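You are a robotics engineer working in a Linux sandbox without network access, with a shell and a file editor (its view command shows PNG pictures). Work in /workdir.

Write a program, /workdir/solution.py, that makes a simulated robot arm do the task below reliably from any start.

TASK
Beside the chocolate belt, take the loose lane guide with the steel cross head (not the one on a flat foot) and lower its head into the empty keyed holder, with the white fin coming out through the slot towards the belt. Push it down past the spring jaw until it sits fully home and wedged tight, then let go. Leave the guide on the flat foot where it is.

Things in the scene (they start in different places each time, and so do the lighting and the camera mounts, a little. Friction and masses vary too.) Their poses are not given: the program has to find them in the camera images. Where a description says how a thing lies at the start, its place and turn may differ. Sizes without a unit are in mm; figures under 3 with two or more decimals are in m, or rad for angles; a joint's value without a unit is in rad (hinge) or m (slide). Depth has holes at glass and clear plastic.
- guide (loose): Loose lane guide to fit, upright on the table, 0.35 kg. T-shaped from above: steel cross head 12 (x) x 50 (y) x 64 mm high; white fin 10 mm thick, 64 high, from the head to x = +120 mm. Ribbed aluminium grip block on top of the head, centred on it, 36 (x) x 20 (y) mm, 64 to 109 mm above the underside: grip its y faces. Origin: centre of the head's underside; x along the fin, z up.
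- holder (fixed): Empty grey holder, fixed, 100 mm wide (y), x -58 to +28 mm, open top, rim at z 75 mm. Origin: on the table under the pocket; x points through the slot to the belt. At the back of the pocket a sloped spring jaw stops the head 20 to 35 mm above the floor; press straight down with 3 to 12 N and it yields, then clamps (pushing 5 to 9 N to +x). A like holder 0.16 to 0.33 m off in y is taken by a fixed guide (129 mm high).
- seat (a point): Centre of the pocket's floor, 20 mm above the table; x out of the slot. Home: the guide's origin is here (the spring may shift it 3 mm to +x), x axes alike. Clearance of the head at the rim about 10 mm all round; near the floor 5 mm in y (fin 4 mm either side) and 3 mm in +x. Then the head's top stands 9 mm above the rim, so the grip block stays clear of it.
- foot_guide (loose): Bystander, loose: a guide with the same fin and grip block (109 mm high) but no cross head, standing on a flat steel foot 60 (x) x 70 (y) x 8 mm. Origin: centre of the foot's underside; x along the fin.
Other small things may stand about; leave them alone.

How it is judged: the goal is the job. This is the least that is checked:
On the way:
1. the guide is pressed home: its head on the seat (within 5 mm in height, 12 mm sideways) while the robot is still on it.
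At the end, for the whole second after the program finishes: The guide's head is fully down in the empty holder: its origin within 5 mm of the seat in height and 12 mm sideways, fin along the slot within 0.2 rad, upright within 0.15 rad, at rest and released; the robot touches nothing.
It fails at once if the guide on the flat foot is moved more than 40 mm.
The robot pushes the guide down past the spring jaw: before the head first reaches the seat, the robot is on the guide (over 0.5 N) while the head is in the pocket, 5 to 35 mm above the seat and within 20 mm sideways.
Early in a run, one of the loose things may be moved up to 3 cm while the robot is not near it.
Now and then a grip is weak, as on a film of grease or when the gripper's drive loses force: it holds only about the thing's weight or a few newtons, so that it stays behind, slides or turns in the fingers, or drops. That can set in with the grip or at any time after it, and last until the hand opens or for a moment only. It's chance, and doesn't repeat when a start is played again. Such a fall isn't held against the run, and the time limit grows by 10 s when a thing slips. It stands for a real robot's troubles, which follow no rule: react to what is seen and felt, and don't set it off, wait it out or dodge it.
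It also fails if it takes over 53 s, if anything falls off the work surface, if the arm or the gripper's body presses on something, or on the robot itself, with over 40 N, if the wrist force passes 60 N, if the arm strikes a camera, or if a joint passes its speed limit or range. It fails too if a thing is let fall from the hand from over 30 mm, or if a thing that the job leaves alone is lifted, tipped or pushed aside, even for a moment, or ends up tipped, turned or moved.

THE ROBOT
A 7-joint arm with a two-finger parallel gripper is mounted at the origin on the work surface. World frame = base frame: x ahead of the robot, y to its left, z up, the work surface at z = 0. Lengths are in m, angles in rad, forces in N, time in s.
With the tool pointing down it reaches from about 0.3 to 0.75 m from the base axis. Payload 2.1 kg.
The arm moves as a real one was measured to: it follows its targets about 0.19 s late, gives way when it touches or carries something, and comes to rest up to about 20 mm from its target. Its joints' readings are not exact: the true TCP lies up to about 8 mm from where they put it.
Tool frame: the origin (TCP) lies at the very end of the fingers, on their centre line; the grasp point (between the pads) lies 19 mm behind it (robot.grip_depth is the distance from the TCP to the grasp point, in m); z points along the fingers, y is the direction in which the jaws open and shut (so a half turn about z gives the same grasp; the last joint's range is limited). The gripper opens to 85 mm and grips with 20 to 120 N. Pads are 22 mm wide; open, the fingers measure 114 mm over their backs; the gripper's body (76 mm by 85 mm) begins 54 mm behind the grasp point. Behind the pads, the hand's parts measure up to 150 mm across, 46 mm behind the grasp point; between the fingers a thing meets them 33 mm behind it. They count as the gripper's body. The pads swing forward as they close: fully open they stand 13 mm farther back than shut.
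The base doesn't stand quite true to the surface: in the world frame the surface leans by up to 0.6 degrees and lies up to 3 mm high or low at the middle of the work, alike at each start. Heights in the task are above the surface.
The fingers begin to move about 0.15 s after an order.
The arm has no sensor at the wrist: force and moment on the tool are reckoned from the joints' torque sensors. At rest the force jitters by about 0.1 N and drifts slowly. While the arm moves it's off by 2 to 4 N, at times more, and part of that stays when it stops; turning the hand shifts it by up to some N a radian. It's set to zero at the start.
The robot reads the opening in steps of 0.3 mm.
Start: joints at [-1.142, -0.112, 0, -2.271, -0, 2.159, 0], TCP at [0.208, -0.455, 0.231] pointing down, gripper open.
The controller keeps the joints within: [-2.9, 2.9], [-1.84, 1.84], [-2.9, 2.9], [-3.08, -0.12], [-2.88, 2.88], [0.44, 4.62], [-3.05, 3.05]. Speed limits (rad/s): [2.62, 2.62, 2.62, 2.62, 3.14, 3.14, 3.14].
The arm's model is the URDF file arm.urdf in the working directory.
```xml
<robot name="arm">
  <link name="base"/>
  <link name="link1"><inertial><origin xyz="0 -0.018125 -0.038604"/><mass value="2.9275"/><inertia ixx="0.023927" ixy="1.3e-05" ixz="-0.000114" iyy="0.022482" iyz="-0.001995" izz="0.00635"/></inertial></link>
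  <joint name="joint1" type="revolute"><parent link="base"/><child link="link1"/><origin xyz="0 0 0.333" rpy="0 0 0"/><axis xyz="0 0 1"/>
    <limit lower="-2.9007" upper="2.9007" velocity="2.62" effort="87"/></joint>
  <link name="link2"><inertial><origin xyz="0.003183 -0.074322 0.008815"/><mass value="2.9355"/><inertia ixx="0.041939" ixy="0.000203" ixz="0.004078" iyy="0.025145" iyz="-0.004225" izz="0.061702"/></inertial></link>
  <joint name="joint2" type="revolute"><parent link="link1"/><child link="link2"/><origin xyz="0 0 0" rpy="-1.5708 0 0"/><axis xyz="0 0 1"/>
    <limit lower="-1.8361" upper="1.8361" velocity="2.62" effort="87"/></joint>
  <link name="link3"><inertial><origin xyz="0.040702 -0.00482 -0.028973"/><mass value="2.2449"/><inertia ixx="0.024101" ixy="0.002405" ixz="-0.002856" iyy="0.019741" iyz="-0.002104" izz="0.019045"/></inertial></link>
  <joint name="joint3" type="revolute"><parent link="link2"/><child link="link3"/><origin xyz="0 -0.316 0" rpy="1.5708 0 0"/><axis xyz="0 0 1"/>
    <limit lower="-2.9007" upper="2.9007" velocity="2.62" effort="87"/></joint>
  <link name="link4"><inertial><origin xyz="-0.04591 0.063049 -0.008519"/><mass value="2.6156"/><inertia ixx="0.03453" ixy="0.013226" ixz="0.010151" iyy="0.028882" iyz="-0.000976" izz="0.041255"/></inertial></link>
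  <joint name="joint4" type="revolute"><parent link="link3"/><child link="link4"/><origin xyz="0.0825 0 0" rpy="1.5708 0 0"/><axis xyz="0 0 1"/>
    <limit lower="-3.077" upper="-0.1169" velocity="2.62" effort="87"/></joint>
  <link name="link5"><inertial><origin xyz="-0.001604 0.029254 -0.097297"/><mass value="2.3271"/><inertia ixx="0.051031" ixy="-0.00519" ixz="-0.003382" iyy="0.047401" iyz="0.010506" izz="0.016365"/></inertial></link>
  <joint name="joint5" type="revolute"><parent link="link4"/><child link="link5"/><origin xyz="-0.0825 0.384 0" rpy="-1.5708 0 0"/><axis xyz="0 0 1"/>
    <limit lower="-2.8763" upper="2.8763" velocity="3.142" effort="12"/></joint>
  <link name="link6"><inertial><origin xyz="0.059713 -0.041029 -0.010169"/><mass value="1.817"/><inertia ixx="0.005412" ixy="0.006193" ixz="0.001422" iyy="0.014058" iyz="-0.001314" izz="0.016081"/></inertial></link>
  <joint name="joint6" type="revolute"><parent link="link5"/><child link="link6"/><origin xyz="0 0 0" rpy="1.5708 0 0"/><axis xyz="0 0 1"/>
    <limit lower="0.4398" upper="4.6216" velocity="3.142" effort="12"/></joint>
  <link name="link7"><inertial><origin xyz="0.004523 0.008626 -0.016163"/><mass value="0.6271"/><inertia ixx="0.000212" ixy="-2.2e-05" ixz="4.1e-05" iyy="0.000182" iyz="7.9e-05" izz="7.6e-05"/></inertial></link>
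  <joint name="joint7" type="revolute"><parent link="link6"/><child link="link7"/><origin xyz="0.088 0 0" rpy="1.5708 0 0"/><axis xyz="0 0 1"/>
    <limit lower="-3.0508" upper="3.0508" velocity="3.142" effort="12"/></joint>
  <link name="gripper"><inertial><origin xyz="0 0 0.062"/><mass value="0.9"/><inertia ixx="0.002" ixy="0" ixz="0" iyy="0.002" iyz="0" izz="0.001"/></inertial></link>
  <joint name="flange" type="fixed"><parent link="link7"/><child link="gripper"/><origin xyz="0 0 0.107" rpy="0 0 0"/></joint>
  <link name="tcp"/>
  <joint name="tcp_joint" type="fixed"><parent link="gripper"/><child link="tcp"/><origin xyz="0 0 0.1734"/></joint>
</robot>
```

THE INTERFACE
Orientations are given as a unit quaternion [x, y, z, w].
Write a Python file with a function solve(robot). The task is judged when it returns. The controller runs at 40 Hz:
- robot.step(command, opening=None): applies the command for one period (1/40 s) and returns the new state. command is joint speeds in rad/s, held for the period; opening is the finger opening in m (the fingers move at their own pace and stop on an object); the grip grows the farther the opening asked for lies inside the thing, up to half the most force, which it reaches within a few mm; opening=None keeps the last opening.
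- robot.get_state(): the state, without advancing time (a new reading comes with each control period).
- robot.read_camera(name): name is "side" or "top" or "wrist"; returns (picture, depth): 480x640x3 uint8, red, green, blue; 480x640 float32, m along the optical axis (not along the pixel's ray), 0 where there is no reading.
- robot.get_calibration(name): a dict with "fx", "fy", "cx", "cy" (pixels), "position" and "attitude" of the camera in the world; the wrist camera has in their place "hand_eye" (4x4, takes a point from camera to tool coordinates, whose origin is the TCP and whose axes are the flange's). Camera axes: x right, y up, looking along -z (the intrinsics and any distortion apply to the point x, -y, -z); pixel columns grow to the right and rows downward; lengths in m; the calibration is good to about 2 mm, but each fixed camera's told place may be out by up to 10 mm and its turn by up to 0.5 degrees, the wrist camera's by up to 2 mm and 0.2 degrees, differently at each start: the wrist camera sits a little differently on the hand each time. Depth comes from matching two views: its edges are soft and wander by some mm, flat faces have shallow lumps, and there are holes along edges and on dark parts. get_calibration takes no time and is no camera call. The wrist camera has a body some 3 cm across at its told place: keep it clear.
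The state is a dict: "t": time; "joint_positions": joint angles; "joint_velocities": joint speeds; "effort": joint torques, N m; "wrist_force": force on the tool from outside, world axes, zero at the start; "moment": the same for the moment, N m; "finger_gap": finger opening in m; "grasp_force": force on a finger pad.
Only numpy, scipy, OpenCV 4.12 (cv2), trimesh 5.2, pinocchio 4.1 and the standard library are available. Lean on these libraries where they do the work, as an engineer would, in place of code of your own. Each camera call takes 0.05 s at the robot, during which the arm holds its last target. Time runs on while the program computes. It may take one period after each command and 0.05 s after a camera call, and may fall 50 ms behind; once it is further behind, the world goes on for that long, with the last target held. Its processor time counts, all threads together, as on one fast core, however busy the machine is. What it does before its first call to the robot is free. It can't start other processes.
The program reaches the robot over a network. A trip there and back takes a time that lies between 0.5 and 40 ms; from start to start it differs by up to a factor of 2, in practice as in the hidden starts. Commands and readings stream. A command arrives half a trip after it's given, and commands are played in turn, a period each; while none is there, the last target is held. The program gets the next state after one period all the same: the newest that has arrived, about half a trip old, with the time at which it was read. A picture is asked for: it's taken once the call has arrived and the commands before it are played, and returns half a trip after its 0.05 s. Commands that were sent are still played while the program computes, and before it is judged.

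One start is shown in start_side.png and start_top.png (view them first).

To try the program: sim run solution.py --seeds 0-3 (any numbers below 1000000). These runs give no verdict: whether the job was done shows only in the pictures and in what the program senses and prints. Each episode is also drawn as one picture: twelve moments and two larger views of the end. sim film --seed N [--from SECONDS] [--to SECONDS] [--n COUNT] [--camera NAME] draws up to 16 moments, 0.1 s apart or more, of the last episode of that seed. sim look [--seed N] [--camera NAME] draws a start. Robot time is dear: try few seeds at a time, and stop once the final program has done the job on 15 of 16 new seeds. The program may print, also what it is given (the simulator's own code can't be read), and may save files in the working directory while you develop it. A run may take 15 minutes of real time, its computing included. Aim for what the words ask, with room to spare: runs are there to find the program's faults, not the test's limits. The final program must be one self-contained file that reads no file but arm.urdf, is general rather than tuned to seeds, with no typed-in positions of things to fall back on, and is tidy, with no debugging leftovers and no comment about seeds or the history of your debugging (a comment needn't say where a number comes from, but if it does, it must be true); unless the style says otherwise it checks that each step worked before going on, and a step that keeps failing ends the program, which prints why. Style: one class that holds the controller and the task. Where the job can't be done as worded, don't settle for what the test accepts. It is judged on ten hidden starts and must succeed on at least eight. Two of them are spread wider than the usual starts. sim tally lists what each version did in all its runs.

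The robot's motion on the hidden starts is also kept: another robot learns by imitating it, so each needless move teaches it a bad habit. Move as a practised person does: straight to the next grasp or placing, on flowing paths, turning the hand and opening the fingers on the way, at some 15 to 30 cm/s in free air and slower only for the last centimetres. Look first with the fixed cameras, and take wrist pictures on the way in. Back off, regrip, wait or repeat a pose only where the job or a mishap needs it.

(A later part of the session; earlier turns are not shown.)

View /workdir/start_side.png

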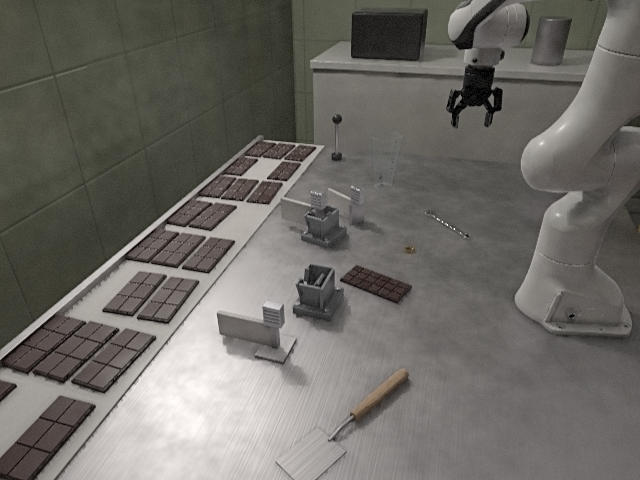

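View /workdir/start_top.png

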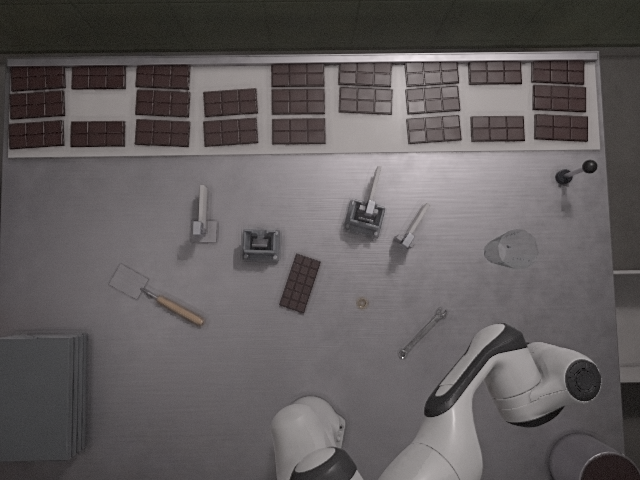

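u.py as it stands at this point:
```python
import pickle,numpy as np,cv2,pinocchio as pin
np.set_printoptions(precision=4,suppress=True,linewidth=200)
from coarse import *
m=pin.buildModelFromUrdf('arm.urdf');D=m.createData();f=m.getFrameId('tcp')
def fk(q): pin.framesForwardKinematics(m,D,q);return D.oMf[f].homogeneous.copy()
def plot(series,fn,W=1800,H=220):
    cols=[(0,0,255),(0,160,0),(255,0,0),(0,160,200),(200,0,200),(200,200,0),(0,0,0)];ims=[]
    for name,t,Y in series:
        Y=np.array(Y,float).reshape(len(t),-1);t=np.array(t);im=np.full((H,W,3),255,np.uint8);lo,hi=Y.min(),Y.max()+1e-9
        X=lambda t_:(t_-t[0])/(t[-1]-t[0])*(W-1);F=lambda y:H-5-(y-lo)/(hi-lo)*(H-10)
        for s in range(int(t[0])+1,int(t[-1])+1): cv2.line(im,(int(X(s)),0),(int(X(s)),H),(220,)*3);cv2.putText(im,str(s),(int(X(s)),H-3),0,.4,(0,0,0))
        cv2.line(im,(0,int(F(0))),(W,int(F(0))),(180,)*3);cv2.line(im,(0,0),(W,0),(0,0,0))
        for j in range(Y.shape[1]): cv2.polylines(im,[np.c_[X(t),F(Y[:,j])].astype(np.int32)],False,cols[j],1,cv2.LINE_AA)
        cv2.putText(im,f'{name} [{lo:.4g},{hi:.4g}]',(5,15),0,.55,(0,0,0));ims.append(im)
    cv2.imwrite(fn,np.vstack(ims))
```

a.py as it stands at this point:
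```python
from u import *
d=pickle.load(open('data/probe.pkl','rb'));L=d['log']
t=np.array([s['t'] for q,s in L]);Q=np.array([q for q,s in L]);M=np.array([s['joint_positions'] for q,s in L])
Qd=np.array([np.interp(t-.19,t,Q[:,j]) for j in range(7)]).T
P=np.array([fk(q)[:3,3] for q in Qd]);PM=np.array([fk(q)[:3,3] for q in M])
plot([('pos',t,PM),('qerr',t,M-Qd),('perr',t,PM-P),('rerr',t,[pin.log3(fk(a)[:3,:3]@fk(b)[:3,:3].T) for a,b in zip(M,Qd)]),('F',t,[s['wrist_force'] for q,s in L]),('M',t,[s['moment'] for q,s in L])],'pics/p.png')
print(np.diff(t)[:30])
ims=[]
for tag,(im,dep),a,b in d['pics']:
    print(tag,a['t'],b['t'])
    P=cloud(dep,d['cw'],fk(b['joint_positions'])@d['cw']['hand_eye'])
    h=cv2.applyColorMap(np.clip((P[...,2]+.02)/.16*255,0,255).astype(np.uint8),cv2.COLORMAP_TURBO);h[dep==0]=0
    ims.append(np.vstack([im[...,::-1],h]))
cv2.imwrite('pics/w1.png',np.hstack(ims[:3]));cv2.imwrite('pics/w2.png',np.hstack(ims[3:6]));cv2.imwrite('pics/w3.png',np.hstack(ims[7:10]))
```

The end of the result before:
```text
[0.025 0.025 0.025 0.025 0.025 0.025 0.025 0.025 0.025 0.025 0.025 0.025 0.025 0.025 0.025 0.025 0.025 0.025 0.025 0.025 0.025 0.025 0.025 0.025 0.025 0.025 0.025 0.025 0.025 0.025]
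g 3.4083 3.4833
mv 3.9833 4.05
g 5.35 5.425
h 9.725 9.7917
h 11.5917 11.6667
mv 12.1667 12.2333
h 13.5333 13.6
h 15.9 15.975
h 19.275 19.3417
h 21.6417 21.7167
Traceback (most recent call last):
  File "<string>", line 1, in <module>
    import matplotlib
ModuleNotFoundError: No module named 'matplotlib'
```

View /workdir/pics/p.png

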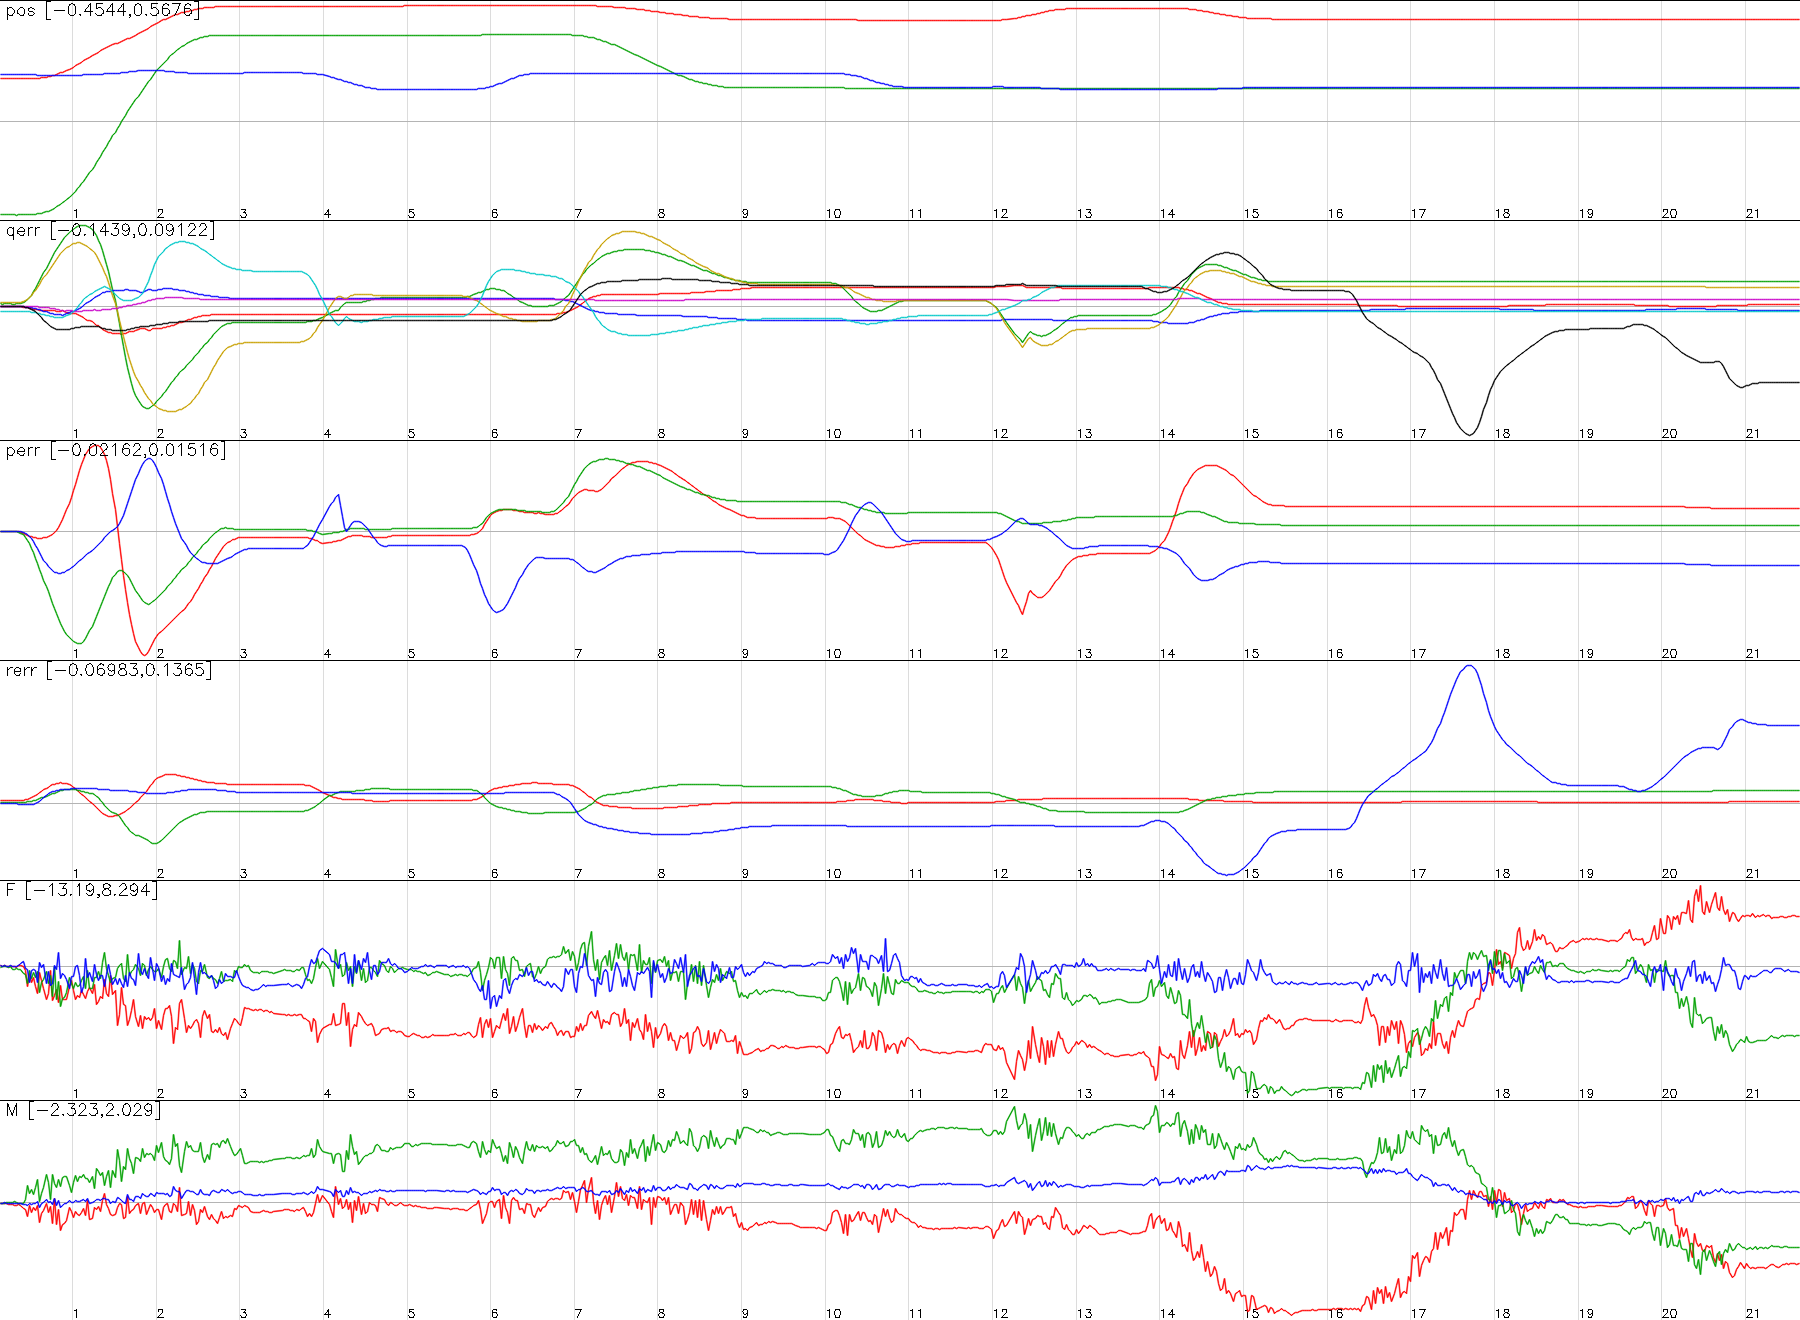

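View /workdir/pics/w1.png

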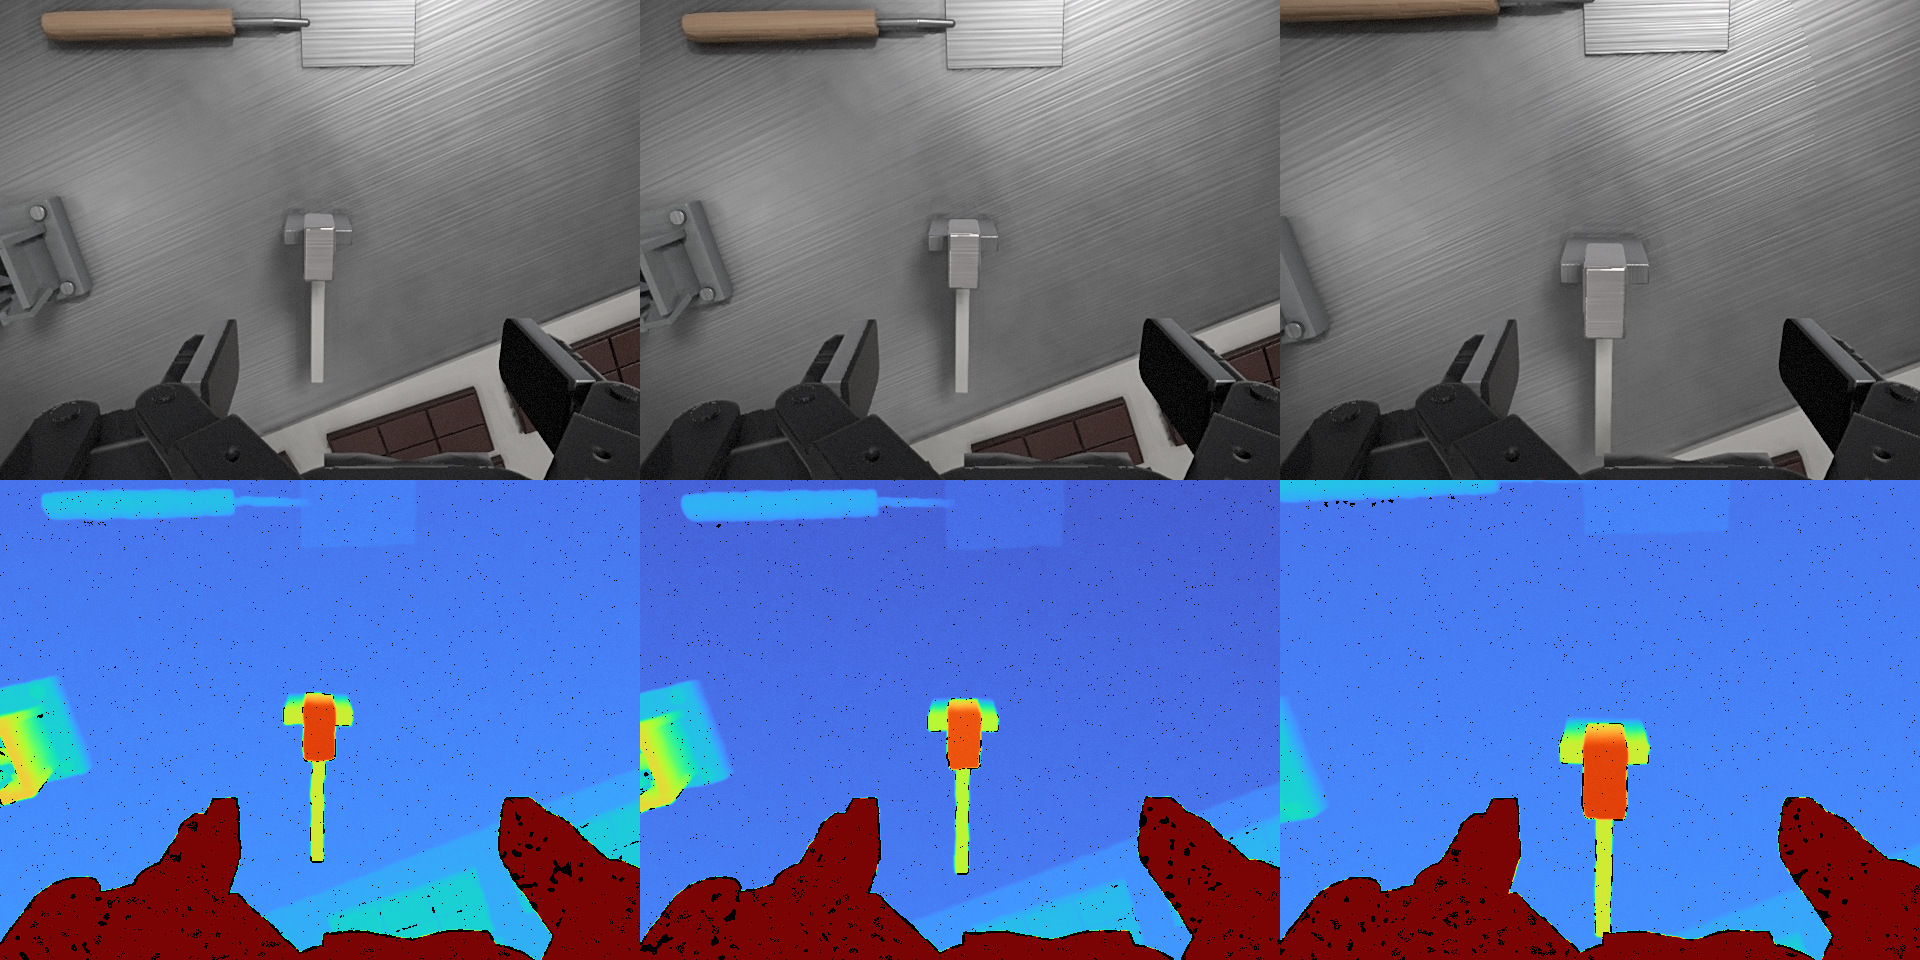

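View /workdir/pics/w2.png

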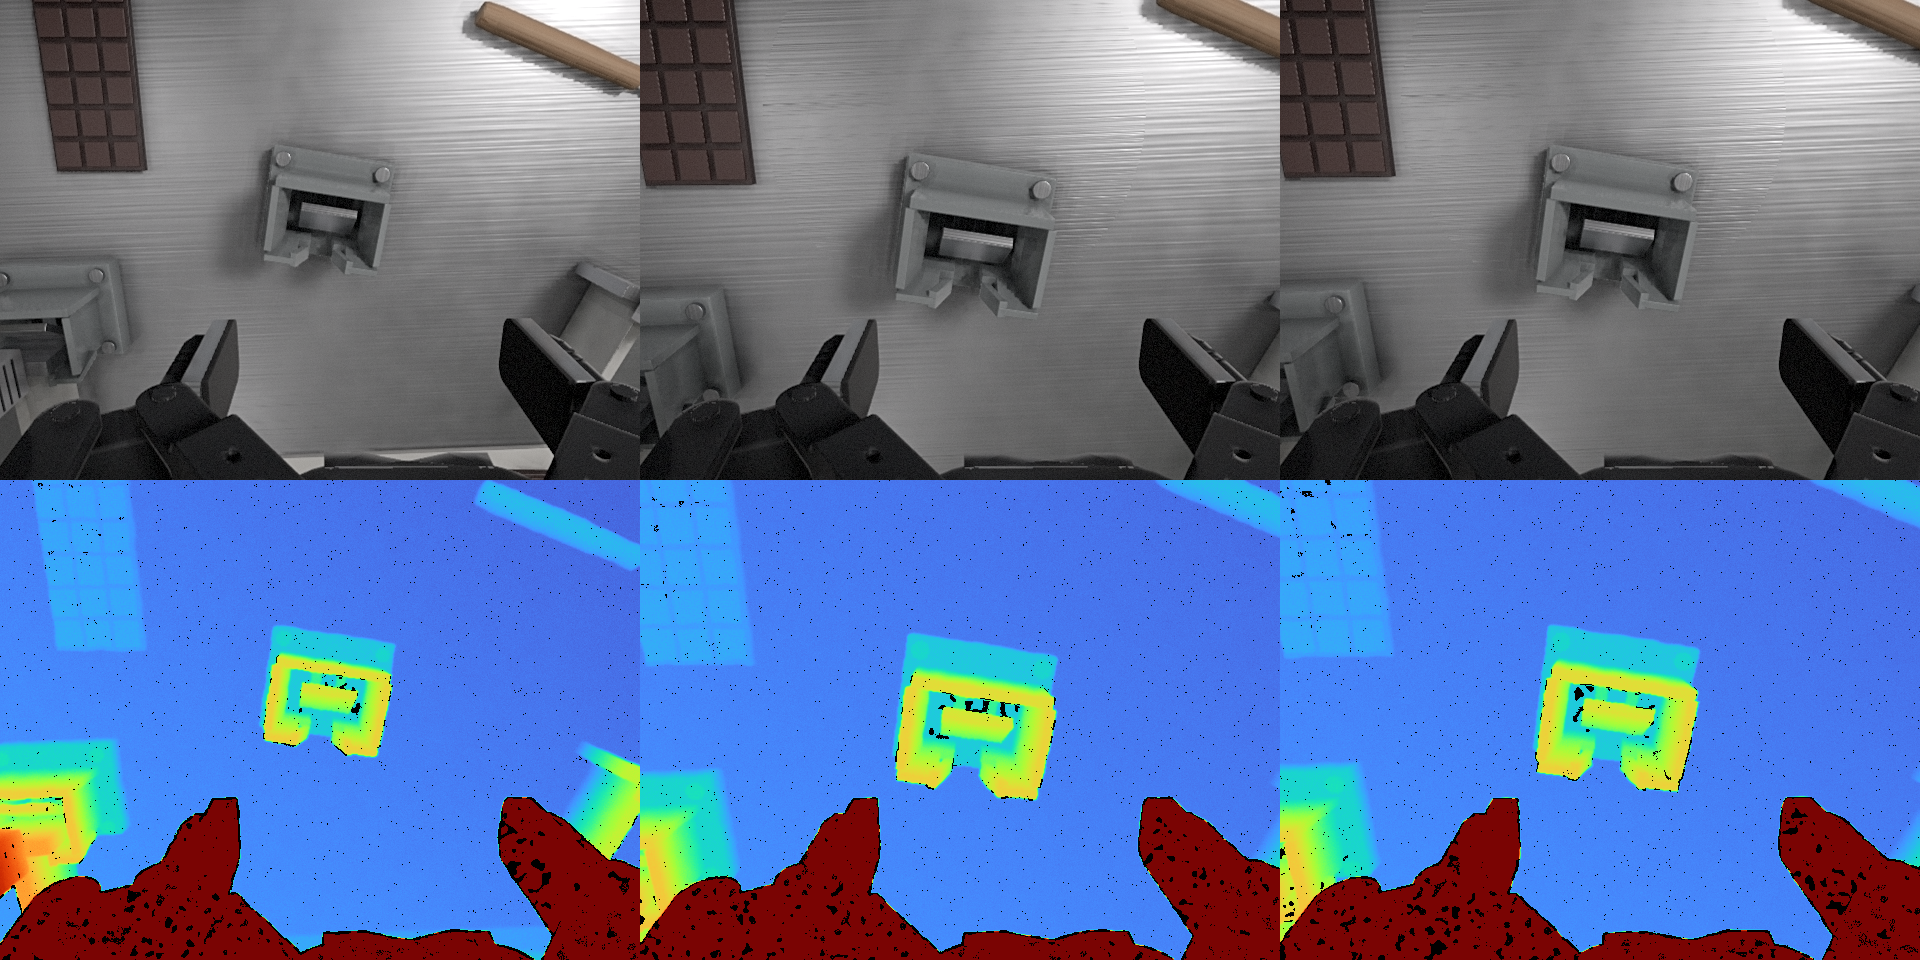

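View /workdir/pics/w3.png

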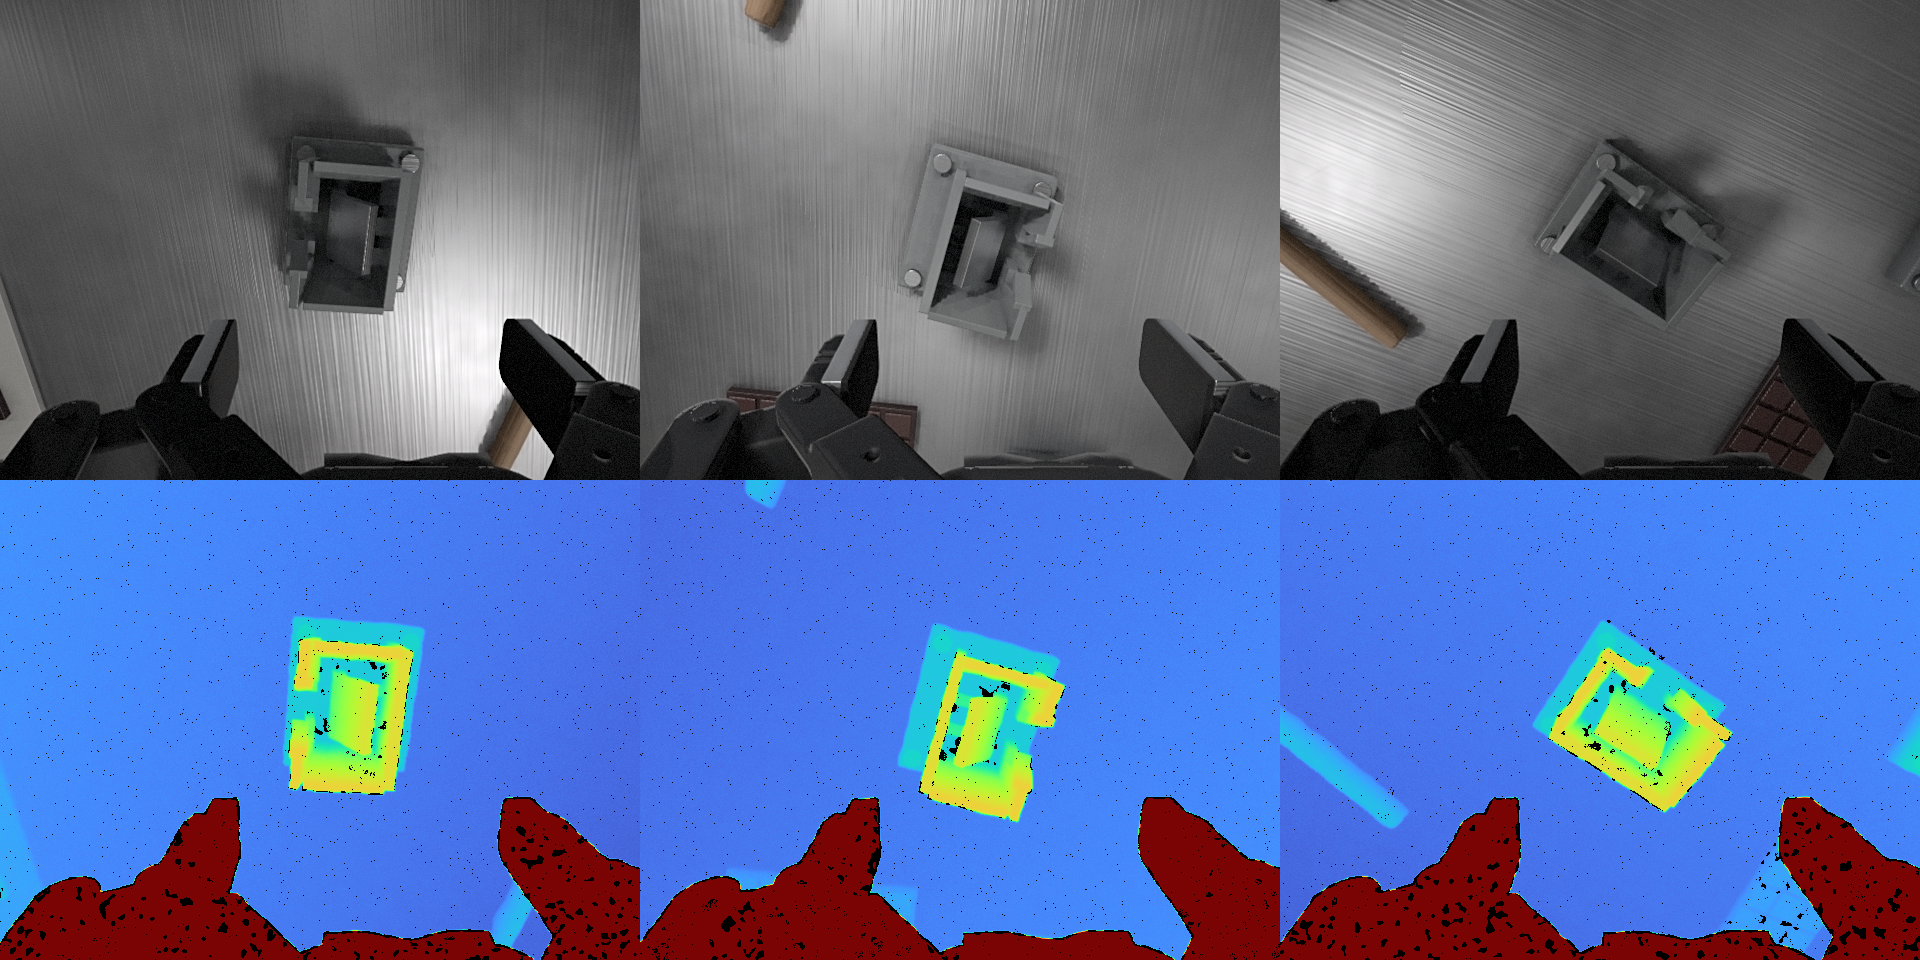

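```bash
cd /workdir; cat > b.py <<'E'
from u import *
from scipy.spatial import cKDTree
d=pickle.load(open('data/probe.pkl','rb'))
C=[]
for i in (4,6,7,8,9,3):
    tag,(im,dep),a,b=d['pics'][i]
    P=cloud(dep,d['cw'],fk(b['joint_positions'])@d['cw']['hand_eye'])
    P,w=level(P,dep>.2)
    Q=P[(dep>.17)&(np.linalg.norm(P[...,:2]-[.495,.158],axis=-1)<.085)&(P[...,2]>.008)]
    rim=Q[Q[:,2]>.066]
    r=cv2.minAreaRect(rim[:,:2].astype(np.float32)*1000);r2=cv2.minAreaRect(Q[Q[:,2]<.022,:2].astype(np.float32)*1000)
    print(w,r,r2);C.append(Q)
# align to first
from scipy.optimize import least_squares
def tf(p,Q,c=np.array([.495,.158,0])): return (Q-c)@R.from_euler('z',p[2]).as_matrix().T+c+[p[0],p[1],0]
A=C[0]
for Q in C[1:]:
    tr=cKDTree(A);S=Q[::10]
    s=least_squares(lambda p:tr.query(tf(p,S))[0],[0,0,0],loss='cauchy',f_scale=.001,diff_step=None,x_scale=[.001,.001,.02]);print(s.x);A=np.r_[A,tf(s.x,Q)]
B=A[(A[:,2]>.012)&(A[:,2]<.022)]
best=min(np.arange(-.4,.4,.002),key=lambda a:np.prod(np.diff(np.percentile(B[:,:2]@R.from_euler('z',a).as_matrix()[:2,:2],[.5,99.5],axis=0),axis=0)))
Rz=R.from_euler('z',best).as_matrix();lo,hi=np.percentile(B@Rz,[.5,99.5],axis=0);print(best,hi-lo)
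o=(lo+hi)/2+[.015,0,0];o[2]=0;A=A@Rz-o;print('origin',Rz@o);np.save('data/holder.npy',A)
def view(Q,ax,c):
    im=np.full((600,640,3),255,np.uint8)
    X=lambda p:(int(320+p[0]*5),int(c-p[1]*5))
    for g in range(-60,81,10):
        cv2.line(im,X((g,-70)),X((g,90)),(200,200,200));cv2.line(im,X((-70,g)),X((70,g)),(200,200,200));cv2.putText(im,str(g),(X((g,0))[0],590),0,.35,(0,0,0));cv2.putText(im,str(g),(0,X((0,g))[1]),0,.35,(0,0,0))
    u=(320+Q[:,ax[0]]*5000).astype(int);v=(c-Q[:,ax[1]]*5000).astype(int);k=(u>=0)&(u<640)&(v>=0)&(v<600);im[v[k],u[k]]=(200,0,0);return im
V=[view(A[abs(A[:,1])<.005],(0,2),500),view(A[abs(abs(A[:,1])-.025)<.003],(0,2),500),view(A[abs(A[:,0]+.005)<.005],(1,2),500),
view(A[A[:,2]>.070],(0,1),300),view(A[abs(A[:,2]-.05)<.002],(0,1),300),view(A[abs(A[:,2]-.02)<.008],(0,1),300)]
cv2.imwrite('pics/h.png',np.vstack([np.hstack(V[:3]),np.hstack(V[3:])]))
E
python3 b.py
```

View /workdir/pics/h.png

```text
[ 0.0168 -0.0109 -0.0019] ((518.6566162109375, 161.1298828125), (127.47683715820312, 110.07963562011719), 57.63603973388672) ((506.1443786621094, 158.05270385742188), (112.05559539794922, 109.7301025390625), 79.87992095947266)
[ 0.017  -0.0118 -0.0022] ((520.5513916015625, 150.92550659179688), (85.86832427978516, 103.99219512939453), 81.1893539428711) ((498.26409912109375, 157.33815002441406), (110.74425506591797, 96.42327880859375), 79.7856216430664)
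[ 0.0195 -0.009  -0.0036] ((500.2896423339844, 178.2255859375), (128.30172729492188, 132.9227752685547), 34.62306594848633) ((492.7629089355469, 167.6165771484375), (124.02960205078125, 89.07703399658203), 80.37755584716797)
[ 0.0147 -0.0088 -0.0013] ((502.31890869140625, 130.6357421875), (129.58160400390625, 119.03182983398438), 52.826629638671875) ((496.98394775390625, 140.76246643066406), (124.78331756591797, 98.92169189453125), 79.6301498413086)
[ 0.0162 -0.0066 -0.0023] ((473.962158203125, 145.53594970703125), (133.49586486816406, 108.16828155517578), 80.44032287597656) ((487.25897216796875, 143.6383819580078), (121.5810546875, 90.84957122802734), 79.5495376586914)
[ 0.0171 -0.0122 -0.0018] ((517.8677978515625, 164.9360809326172), (129.60023498535156, 100.3544692993164), 61.76824188232422) ((503.2702331542969, 154.90452575683594), (107.9208984375, 103.02191925048828), 79.35144805908203)
[0.0004 0.001  0.0003]
[ 0.0025 -0.0008 -0.0011]
[0.0006 0.0024 0.0023]
[ 0.0026  0.0022 -0.0006]
[-0.0008  0.0014  0.0089]
-0.17799999999999983 [0.0903 0.1018 0.0093]
origin [0.5112 0.1531 0.    ]
```

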